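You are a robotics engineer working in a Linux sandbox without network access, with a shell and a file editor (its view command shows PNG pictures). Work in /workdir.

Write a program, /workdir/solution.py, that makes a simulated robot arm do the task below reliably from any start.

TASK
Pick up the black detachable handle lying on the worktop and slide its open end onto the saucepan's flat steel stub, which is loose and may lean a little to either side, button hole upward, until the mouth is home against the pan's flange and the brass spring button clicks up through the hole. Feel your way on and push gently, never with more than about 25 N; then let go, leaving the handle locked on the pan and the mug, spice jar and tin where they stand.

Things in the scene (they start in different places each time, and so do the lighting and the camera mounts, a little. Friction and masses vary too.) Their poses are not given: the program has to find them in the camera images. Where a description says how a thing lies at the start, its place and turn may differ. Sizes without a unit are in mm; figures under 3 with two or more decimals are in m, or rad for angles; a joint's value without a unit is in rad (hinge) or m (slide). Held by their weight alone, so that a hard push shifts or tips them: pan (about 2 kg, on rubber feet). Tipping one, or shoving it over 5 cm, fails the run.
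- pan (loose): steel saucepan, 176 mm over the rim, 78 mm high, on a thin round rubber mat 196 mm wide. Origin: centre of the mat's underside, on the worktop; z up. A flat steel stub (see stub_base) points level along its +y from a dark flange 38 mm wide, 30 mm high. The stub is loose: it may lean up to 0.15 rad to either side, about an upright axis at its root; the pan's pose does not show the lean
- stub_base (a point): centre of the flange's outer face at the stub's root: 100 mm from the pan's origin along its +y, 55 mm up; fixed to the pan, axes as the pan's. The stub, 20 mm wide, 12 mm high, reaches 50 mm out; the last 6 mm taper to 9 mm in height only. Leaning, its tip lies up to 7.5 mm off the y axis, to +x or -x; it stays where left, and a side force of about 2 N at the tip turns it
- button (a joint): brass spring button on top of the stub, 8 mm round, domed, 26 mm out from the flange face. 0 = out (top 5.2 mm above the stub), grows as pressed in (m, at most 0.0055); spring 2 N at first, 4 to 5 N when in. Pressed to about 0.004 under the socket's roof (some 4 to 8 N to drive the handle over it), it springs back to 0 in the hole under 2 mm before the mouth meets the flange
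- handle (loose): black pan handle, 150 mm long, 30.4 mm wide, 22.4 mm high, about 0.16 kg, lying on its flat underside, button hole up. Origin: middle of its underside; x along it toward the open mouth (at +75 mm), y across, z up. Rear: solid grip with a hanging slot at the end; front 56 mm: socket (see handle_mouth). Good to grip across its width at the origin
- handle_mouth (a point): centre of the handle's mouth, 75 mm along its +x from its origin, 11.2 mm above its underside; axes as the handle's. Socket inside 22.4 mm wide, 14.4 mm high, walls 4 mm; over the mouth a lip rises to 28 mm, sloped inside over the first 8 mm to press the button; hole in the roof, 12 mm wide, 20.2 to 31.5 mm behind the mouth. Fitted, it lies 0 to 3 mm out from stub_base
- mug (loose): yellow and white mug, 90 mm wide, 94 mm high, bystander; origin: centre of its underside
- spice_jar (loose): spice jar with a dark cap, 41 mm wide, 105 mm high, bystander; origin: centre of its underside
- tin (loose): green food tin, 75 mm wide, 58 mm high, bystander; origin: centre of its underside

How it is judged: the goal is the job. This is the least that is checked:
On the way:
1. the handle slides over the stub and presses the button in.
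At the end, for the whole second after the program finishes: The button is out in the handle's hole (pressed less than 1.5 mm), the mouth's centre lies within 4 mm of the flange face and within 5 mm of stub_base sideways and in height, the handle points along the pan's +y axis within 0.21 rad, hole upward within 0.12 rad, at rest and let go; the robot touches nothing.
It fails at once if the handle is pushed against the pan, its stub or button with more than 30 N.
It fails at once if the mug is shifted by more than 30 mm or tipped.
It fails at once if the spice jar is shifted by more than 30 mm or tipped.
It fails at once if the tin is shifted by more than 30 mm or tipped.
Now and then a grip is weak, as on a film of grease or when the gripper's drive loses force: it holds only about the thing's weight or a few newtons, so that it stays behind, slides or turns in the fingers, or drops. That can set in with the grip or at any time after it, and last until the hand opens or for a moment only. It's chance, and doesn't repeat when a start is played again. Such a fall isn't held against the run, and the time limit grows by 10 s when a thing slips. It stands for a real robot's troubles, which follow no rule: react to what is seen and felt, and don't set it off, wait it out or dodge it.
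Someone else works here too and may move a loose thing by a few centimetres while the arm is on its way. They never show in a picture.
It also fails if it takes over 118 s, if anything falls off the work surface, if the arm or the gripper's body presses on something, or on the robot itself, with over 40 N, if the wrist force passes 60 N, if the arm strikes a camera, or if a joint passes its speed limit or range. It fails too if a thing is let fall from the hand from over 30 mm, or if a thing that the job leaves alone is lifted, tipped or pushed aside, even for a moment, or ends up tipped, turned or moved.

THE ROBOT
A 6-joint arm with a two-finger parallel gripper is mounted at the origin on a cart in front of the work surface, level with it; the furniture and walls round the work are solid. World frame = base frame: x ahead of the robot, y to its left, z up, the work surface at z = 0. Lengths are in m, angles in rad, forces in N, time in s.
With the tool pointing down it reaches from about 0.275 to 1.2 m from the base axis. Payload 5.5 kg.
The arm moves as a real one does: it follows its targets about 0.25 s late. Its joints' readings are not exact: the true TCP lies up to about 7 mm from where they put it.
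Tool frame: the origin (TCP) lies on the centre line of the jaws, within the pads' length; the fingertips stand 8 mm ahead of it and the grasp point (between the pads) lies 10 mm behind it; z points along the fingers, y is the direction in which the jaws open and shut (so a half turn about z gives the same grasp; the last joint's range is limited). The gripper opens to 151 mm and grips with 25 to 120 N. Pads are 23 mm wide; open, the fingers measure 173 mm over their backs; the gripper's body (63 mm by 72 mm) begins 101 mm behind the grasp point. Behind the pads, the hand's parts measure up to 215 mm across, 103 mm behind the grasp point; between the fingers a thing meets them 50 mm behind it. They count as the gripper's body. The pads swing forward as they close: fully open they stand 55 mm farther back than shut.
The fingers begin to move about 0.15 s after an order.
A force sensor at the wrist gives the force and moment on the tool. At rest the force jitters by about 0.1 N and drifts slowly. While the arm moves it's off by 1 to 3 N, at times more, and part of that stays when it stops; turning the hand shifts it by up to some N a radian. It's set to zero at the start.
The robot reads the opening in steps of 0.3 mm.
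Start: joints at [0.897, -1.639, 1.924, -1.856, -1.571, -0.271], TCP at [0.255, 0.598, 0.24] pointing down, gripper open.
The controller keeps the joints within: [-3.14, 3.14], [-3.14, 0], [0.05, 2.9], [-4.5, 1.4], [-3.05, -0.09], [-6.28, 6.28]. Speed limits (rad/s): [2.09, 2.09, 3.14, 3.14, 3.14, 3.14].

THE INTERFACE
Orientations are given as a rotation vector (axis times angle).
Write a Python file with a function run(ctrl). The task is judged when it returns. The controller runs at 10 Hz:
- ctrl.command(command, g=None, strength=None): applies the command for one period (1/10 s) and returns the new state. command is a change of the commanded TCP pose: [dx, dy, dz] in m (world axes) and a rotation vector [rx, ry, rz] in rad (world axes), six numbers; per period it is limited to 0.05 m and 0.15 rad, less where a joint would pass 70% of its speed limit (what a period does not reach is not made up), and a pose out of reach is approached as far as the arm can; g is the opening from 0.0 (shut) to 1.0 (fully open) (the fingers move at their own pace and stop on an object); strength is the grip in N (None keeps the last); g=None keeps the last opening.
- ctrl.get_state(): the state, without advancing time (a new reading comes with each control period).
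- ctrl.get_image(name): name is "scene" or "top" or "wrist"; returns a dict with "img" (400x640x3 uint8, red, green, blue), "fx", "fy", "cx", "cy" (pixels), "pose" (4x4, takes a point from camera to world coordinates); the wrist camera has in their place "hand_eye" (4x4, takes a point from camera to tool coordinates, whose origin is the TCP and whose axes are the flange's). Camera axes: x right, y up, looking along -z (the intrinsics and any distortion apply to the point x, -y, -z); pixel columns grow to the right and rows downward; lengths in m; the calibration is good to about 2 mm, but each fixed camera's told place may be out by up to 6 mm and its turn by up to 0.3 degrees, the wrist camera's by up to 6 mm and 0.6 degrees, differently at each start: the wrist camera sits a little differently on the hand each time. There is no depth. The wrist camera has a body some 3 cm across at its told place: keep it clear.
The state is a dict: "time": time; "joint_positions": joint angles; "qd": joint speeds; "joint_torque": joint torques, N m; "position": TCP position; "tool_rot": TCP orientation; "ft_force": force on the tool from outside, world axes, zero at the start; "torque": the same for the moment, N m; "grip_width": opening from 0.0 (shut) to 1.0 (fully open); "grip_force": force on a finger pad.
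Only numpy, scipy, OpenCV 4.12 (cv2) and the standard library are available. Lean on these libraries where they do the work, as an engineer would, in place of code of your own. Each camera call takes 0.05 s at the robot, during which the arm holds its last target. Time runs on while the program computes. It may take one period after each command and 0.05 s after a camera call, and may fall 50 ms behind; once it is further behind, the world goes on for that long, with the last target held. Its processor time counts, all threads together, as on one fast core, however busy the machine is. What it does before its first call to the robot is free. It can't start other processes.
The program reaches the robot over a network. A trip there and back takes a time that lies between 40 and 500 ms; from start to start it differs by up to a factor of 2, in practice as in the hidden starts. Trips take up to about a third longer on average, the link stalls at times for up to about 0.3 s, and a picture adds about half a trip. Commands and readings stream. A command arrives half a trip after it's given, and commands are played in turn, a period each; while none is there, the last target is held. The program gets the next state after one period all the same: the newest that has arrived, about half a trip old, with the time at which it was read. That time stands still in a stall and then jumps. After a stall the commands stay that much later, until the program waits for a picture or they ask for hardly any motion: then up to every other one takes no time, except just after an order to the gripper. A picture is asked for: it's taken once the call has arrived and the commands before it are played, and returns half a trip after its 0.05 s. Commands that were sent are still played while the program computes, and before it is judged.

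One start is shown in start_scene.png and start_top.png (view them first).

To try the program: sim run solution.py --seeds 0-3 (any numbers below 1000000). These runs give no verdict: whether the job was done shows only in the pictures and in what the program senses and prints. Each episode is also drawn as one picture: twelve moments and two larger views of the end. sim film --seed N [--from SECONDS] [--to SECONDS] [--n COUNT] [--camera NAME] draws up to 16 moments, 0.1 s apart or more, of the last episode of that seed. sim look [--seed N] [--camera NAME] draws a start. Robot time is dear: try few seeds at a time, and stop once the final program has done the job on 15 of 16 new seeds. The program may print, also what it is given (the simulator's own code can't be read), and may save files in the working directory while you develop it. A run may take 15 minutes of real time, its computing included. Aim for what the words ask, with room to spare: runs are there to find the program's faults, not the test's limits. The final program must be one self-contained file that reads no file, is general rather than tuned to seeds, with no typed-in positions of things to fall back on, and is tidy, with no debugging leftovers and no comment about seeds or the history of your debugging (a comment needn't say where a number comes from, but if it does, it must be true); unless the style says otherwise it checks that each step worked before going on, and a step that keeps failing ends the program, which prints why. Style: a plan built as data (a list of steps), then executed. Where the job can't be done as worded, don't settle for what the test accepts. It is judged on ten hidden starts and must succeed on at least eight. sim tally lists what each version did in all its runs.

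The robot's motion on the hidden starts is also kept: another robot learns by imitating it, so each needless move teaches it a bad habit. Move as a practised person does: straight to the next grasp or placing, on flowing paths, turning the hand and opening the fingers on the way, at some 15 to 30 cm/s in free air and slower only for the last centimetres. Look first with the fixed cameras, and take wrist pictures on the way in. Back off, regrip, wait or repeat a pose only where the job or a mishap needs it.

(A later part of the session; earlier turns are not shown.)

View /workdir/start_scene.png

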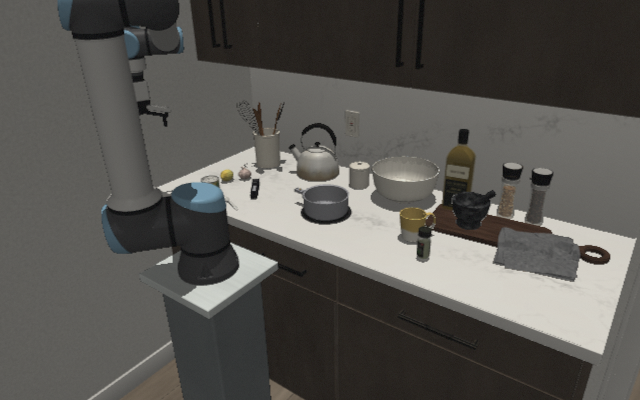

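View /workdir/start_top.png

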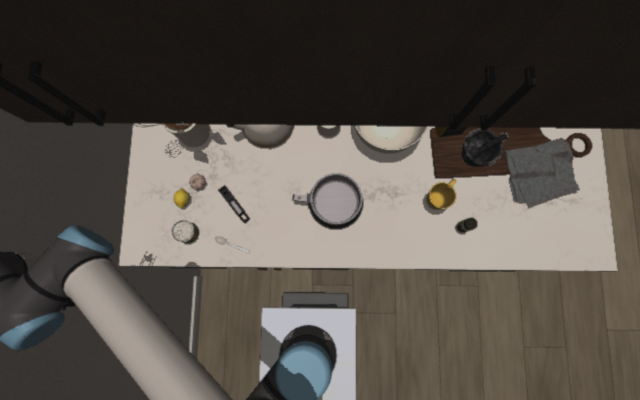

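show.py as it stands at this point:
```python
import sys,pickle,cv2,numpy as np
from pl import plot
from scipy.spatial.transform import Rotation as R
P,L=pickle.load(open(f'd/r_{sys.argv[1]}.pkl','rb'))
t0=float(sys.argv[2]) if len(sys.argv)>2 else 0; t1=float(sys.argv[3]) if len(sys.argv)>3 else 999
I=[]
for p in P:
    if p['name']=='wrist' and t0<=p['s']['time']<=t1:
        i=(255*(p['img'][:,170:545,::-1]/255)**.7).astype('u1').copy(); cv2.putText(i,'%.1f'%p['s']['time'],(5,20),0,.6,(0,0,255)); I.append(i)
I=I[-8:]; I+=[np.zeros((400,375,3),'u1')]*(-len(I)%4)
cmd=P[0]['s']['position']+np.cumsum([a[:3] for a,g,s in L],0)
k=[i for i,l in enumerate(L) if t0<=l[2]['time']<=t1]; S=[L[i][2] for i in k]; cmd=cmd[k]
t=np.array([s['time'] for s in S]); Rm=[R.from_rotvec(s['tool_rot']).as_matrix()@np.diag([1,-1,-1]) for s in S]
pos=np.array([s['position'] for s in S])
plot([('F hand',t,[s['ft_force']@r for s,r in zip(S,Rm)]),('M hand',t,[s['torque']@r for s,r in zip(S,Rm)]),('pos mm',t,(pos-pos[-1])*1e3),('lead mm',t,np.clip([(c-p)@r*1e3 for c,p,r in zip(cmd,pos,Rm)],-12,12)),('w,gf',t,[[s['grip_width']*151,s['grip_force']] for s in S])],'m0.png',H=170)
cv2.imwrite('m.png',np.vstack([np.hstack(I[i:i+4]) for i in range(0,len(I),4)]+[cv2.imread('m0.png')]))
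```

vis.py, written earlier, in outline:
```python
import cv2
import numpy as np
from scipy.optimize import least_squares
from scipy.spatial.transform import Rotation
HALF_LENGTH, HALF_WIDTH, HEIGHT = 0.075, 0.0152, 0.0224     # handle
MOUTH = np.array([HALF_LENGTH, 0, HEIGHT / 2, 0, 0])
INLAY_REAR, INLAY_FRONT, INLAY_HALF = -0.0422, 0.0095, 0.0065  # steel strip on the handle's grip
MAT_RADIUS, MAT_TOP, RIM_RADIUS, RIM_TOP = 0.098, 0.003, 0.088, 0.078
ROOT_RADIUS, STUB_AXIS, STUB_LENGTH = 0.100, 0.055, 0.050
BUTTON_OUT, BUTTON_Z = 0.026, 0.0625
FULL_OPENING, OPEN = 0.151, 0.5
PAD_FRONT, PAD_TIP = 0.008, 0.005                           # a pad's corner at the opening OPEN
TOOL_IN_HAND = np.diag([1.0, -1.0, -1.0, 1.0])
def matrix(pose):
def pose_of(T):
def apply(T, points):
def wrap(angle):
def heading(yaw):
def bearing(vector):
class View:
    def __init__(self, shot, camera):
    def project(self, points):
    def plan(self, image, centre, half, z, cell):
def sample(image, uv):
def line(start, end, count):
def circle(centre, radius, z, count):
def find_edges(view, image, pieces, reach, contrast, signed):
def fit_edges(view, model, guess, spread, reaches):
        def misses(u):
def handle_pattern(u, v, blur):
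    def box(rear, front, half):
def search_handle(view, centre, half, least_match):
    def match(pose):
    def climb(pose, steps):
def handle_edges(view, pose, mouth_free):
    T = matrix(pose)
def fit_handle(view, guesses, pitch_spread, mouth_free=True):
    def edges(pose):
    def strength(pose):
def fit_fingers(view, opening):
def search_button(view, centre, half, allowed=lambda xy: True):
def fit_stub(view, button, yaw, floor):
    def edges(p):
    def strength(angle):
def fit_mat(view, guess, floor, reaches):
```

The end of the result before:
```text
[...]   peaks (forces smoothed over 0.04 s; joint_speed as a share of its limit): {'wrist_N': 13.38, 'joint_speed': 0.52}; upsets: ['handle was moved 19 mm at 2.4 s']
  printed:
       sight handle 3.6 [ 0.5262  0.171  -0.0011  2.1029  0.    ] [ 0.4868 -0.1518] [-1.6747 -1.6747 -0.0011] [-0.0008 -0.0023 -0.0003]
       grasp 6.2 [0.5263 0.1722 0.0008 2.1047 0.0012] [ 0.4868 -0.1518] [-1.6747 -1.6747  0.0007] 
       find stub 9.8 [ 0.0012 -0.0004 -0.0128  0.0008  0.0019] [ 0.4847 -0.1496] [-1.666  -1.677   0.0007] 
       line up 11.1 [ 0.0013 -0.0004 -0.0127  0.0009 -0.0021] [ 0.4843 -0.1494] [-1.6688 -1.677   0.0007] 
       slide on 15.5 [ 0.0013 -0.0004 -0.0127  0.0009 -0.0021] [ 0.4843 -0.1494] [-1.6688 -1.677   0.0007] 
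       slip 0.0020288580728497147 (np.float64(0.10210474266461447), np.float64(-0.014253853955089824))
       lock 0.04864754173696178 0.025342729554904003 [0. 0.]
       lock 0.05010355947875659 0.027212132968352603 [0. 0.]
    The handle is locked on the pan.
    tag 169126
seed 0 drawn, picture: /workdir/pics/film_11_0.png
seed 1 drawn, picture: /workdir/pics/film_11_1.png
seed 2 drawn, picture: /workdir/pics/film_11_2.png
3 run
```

```bash
cd /workdir; python3 show.py 169126 9; cp m.png m1.png; python3 show.py 462728 9;  cp m.png m2.png
```

View /workdir/m1.png

View /workdir/m2.png

View /workdir/pics/film_11_0.png

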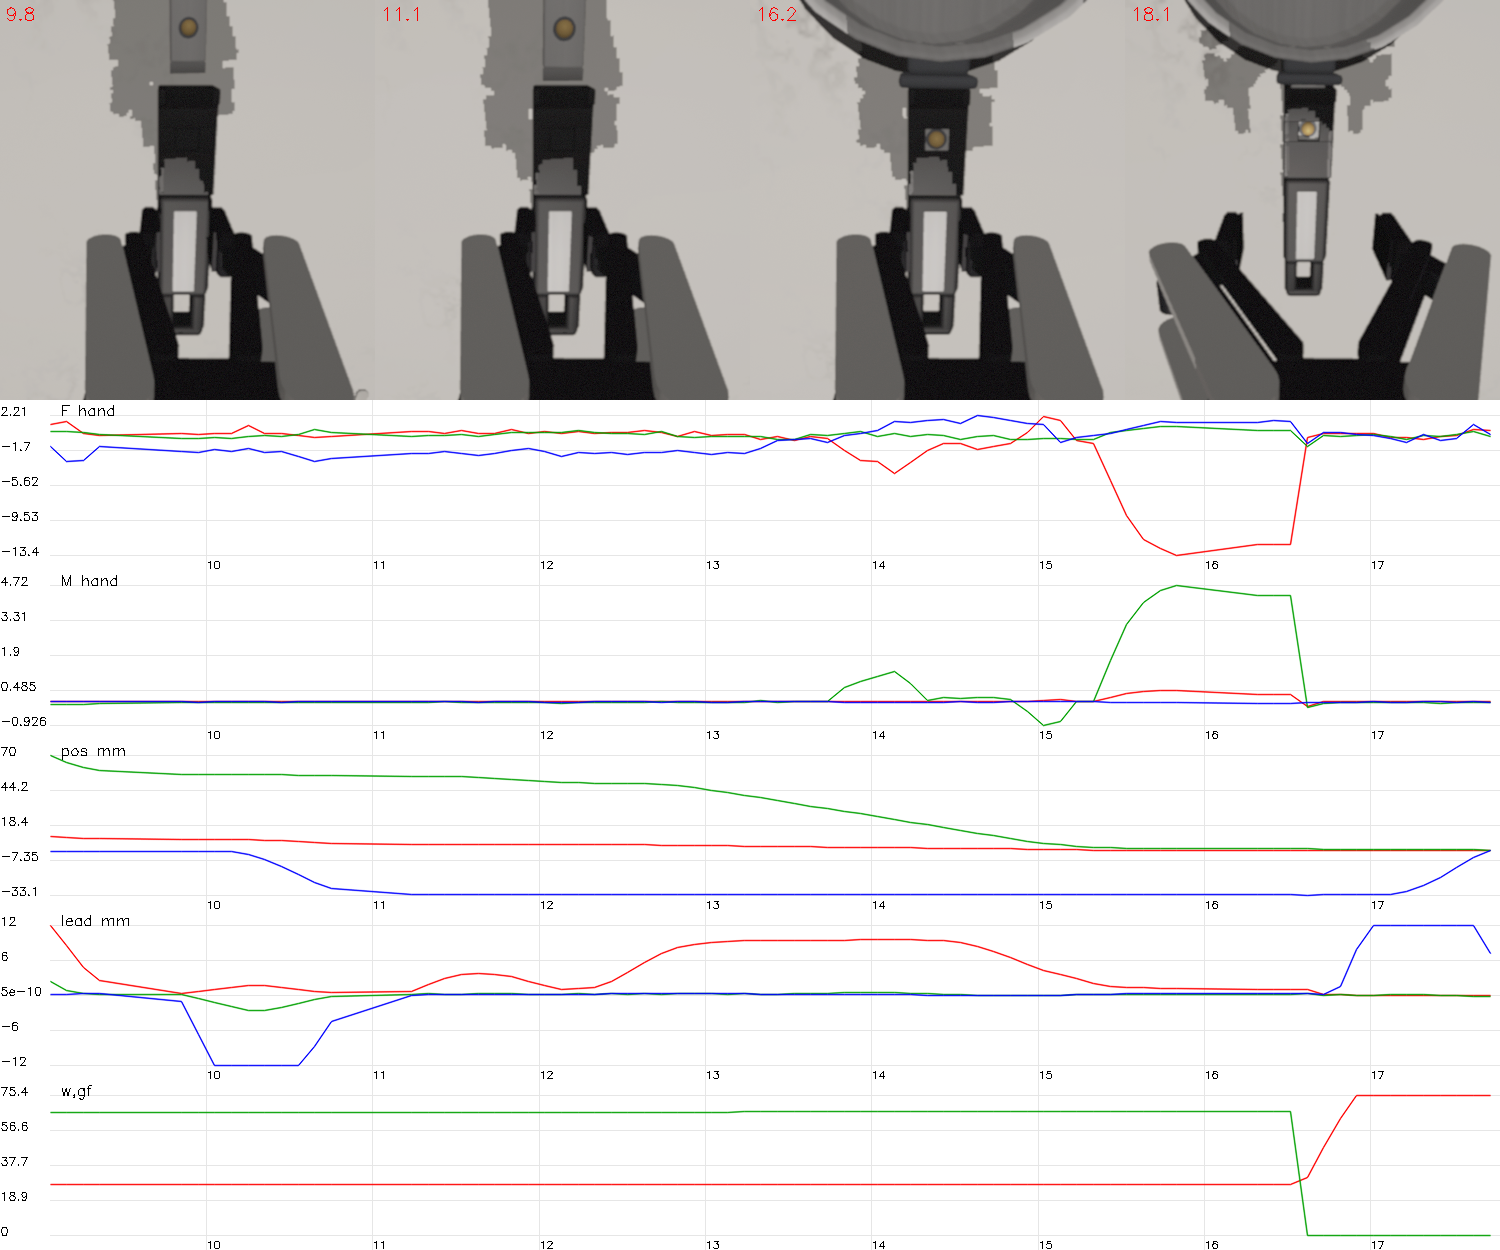

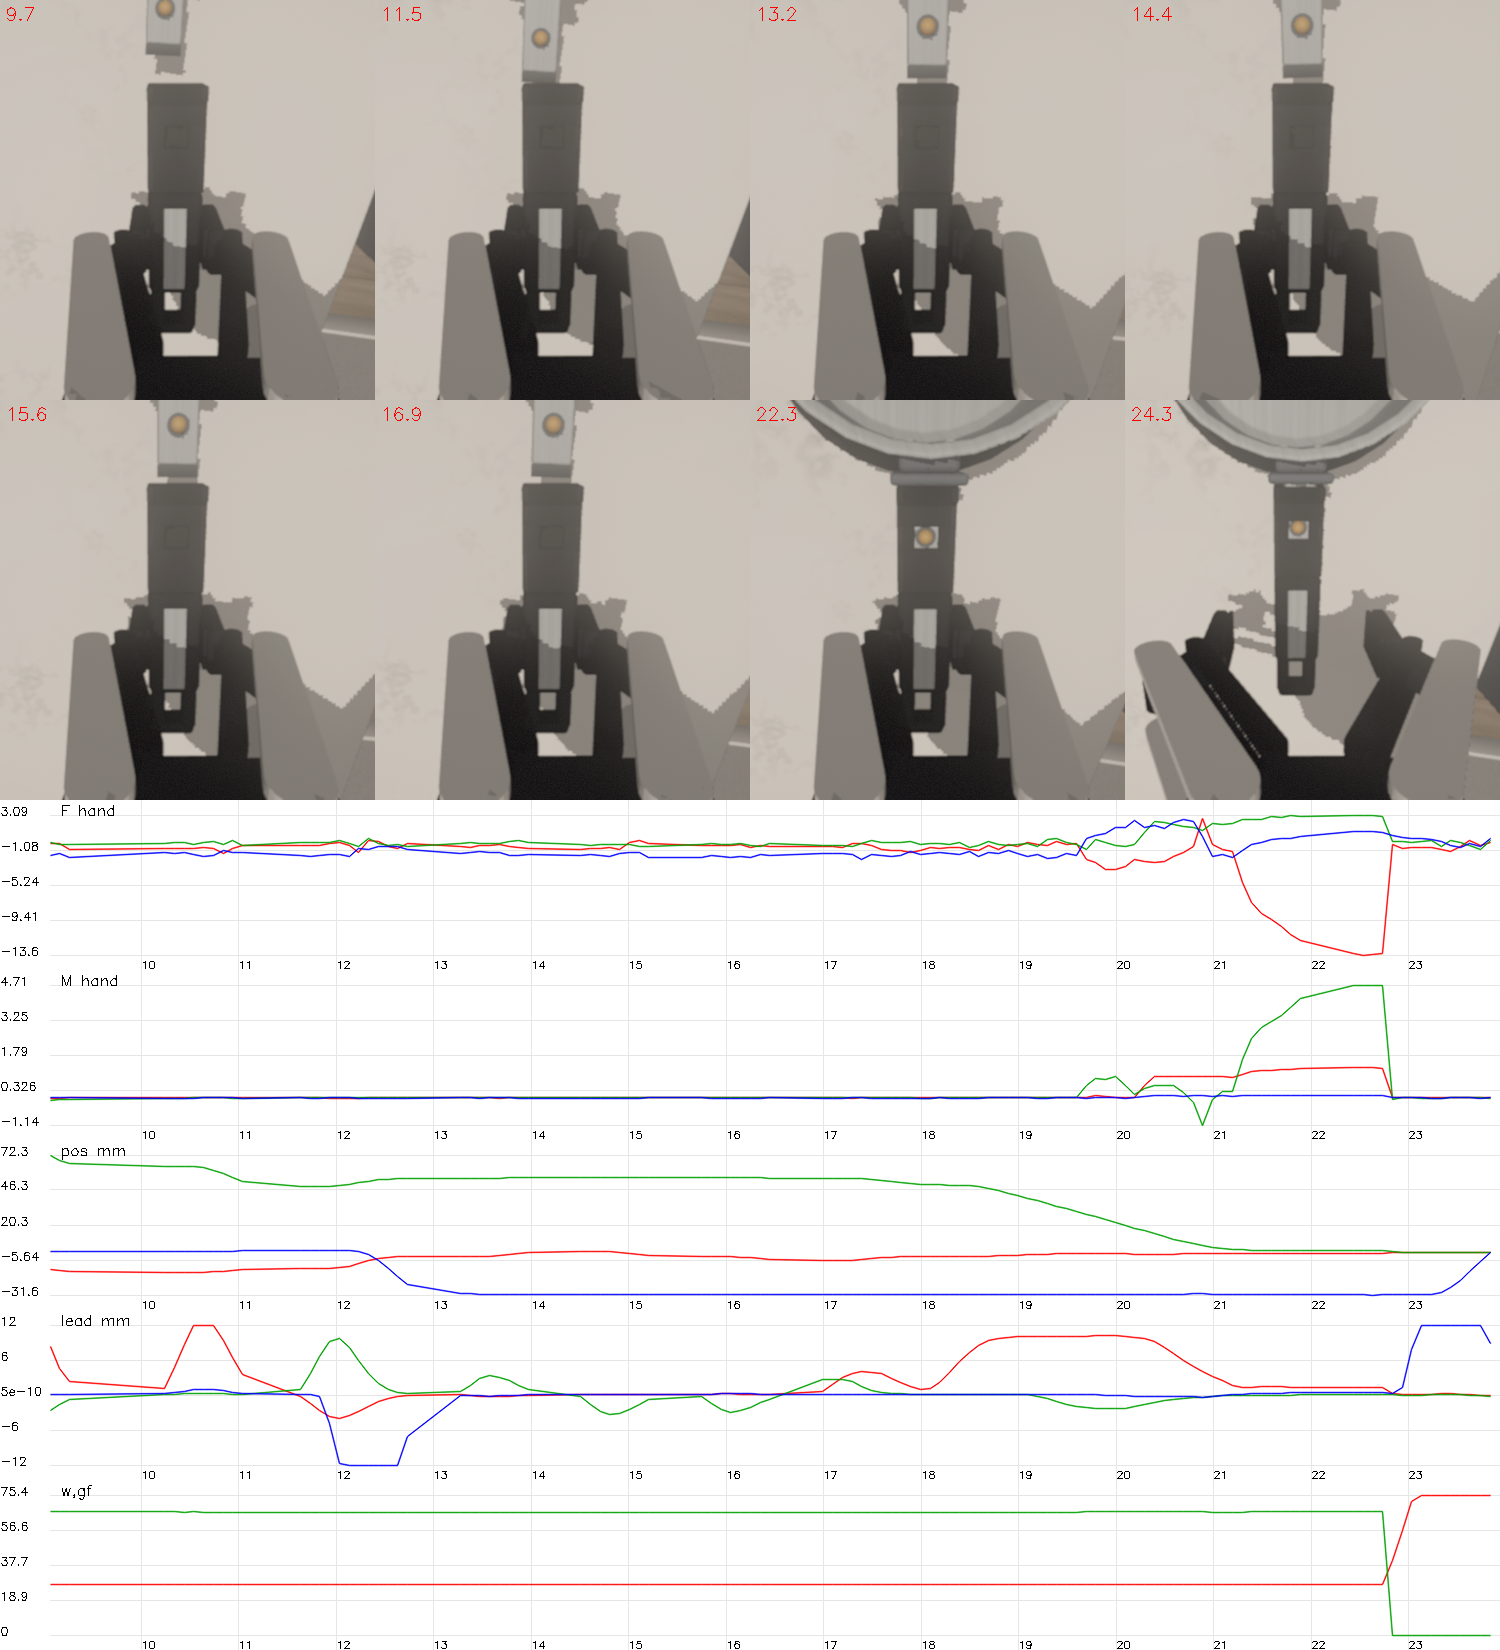

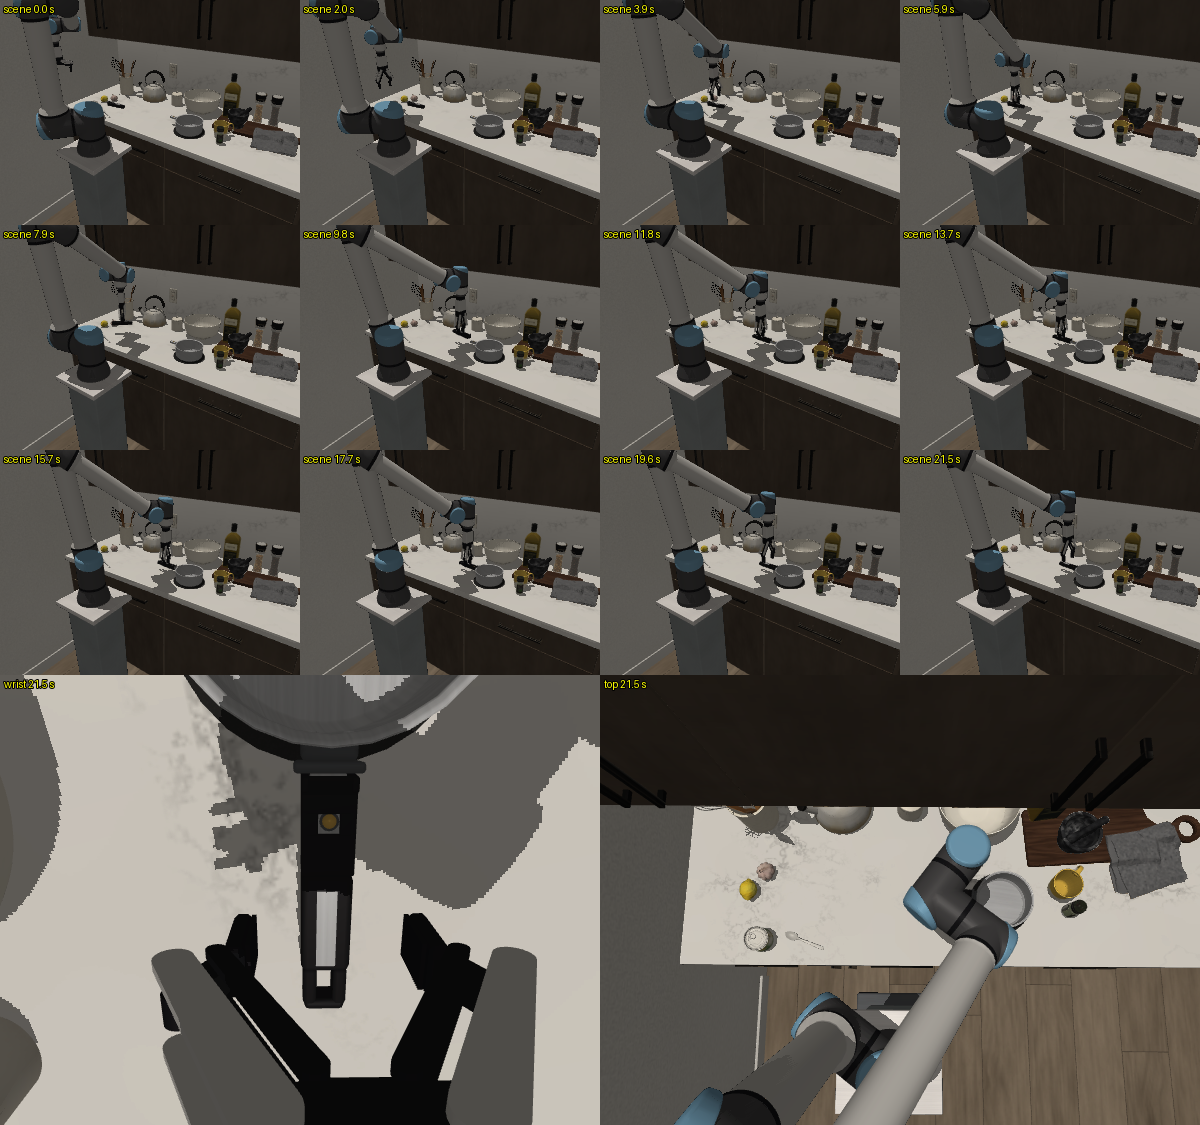

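```bash
cd /workdir; cat > t5.py <<'E'
from vis import *
import vis,pickle,sys
from scipy.spatial.transform import Rotation
np.set_printoptions(precision=4,suppress=True,linewidth=150)
IM=[]
for tag in sys.argv[1:]:
  P,L=pickle.load(open(f'd/r_{tag}.pkl','rb'))
  W=[p for p in P if p['name']=='wrist']
  p=W[0]; he=TOOL_IN_HAND@p['hand_eye']; sh=fit_fingers(View(p,he),p['s']['grip_width']); he[:3,3]-=sh
  for p in W[2:-2]:
    T=np.eye(4);T[:3,:3]=Rotation.from_rotvec(p['s']['tool_rot']).as_matrix();T[:3,3]=p['s']['position'];H=T@TOOL_IN_HAND
    v=View(p,H@he); b=search_button(v,apply(H,np.array([.1,0,0]))[:2],.06)
    r=None if b is None else fit_stub(v,b,pose_of(H)[3],.002)
    print(tag,round(p['s']['time'],1),b,r and (r[0],r[0]-.05*heading(r[1]),round(r[1],3)))
    if r:
        X,Y=np.meshgrid(np.arange(-.015,.015,.00016),np.arange(-.005,-.056,-.00016))
        uv=v.project(apply(matrix([*r[0],.063,r[1],0]),np.dstack([Y,-X,0*X]))).astype('f4')
        im=cv2.remap(p['img'][...,::-1].copy(),uv,None,cv2.INTER_CUBIC,borderMode=cv2.BORDER_REPLICATE).astype('f4'); lo,hi=np.percentile(im,(4,98)); im=np.clip((im-lo)*220/(hi-lo)+20,0,255).astype('u1')
        for x in(31,94,156): im[::6,x]=(0,0,255)
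        for y in(131,244,281): im[y,::6]=(0,0,255)
        IM.append(im)
IM+=[IM[0]*0]*(-len(IM)%10);cv2.imwrite('m.png',np.vstack([np.hstack(IM[i:i+10]) for i in range(0,len(IM),10)]))
E
python3 t5.py 462728 169126 886655
```

View /workdir/m.png

```text
462728 9.7 [ 0.4769 -0.1373] None
462728 11.5 [ 0.4764 -0.1369] (array([ 0.4799, -0.1625]), array([ 0.4737, -0.1129]), np.float64(-1.447))
462728 13.2 [ 0.4765 -0.1366] (array([ 0.4803, -0.1621]), array([ 0.4735, -0.1126]), np.float64(-1.435))
462728 14.4 [ 0.4767 -0.1366] (array([ 0.4803, -0.1621]), array([ 0.4738, -0.1125]), np.float64(-1.442))
462728 15.6 [ 0.4765 -0.1367] (array([ 0.4801, -0.1622]), array([ 0.4737, -0.1126]), np.float64(-1.441))
462728 16.9 [ 0.4763 -0.1368] (array([ 0.48  , -0.1623]), array([ 0.4735, -0.1127]), np.float64(-1.44))
169126 9.8 [ 0.4871 -0.1238] (array([ 0.4848, -0.1495]), array([ 0.4896, -0.0998]), np.float64(-1.667))
169126 11.1 [ 0.4868 -0.1235] (array([ 0.4844, -0.1493]), array([ 0.4894, -0.0995]), np.float64(-1.669))
886655 10.4 [ 0.5039 -0.2212] (array([ 0.5026, -0.2469]), array([ 0.5054, -0.197 ]), np.float64(-1.627))
886655 12.0 [ 0.5031 -0.2208] (array([ 0.5018, -0.2466]), array([ 0.5049, -0.1966]), np.float64(-1.633))
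```

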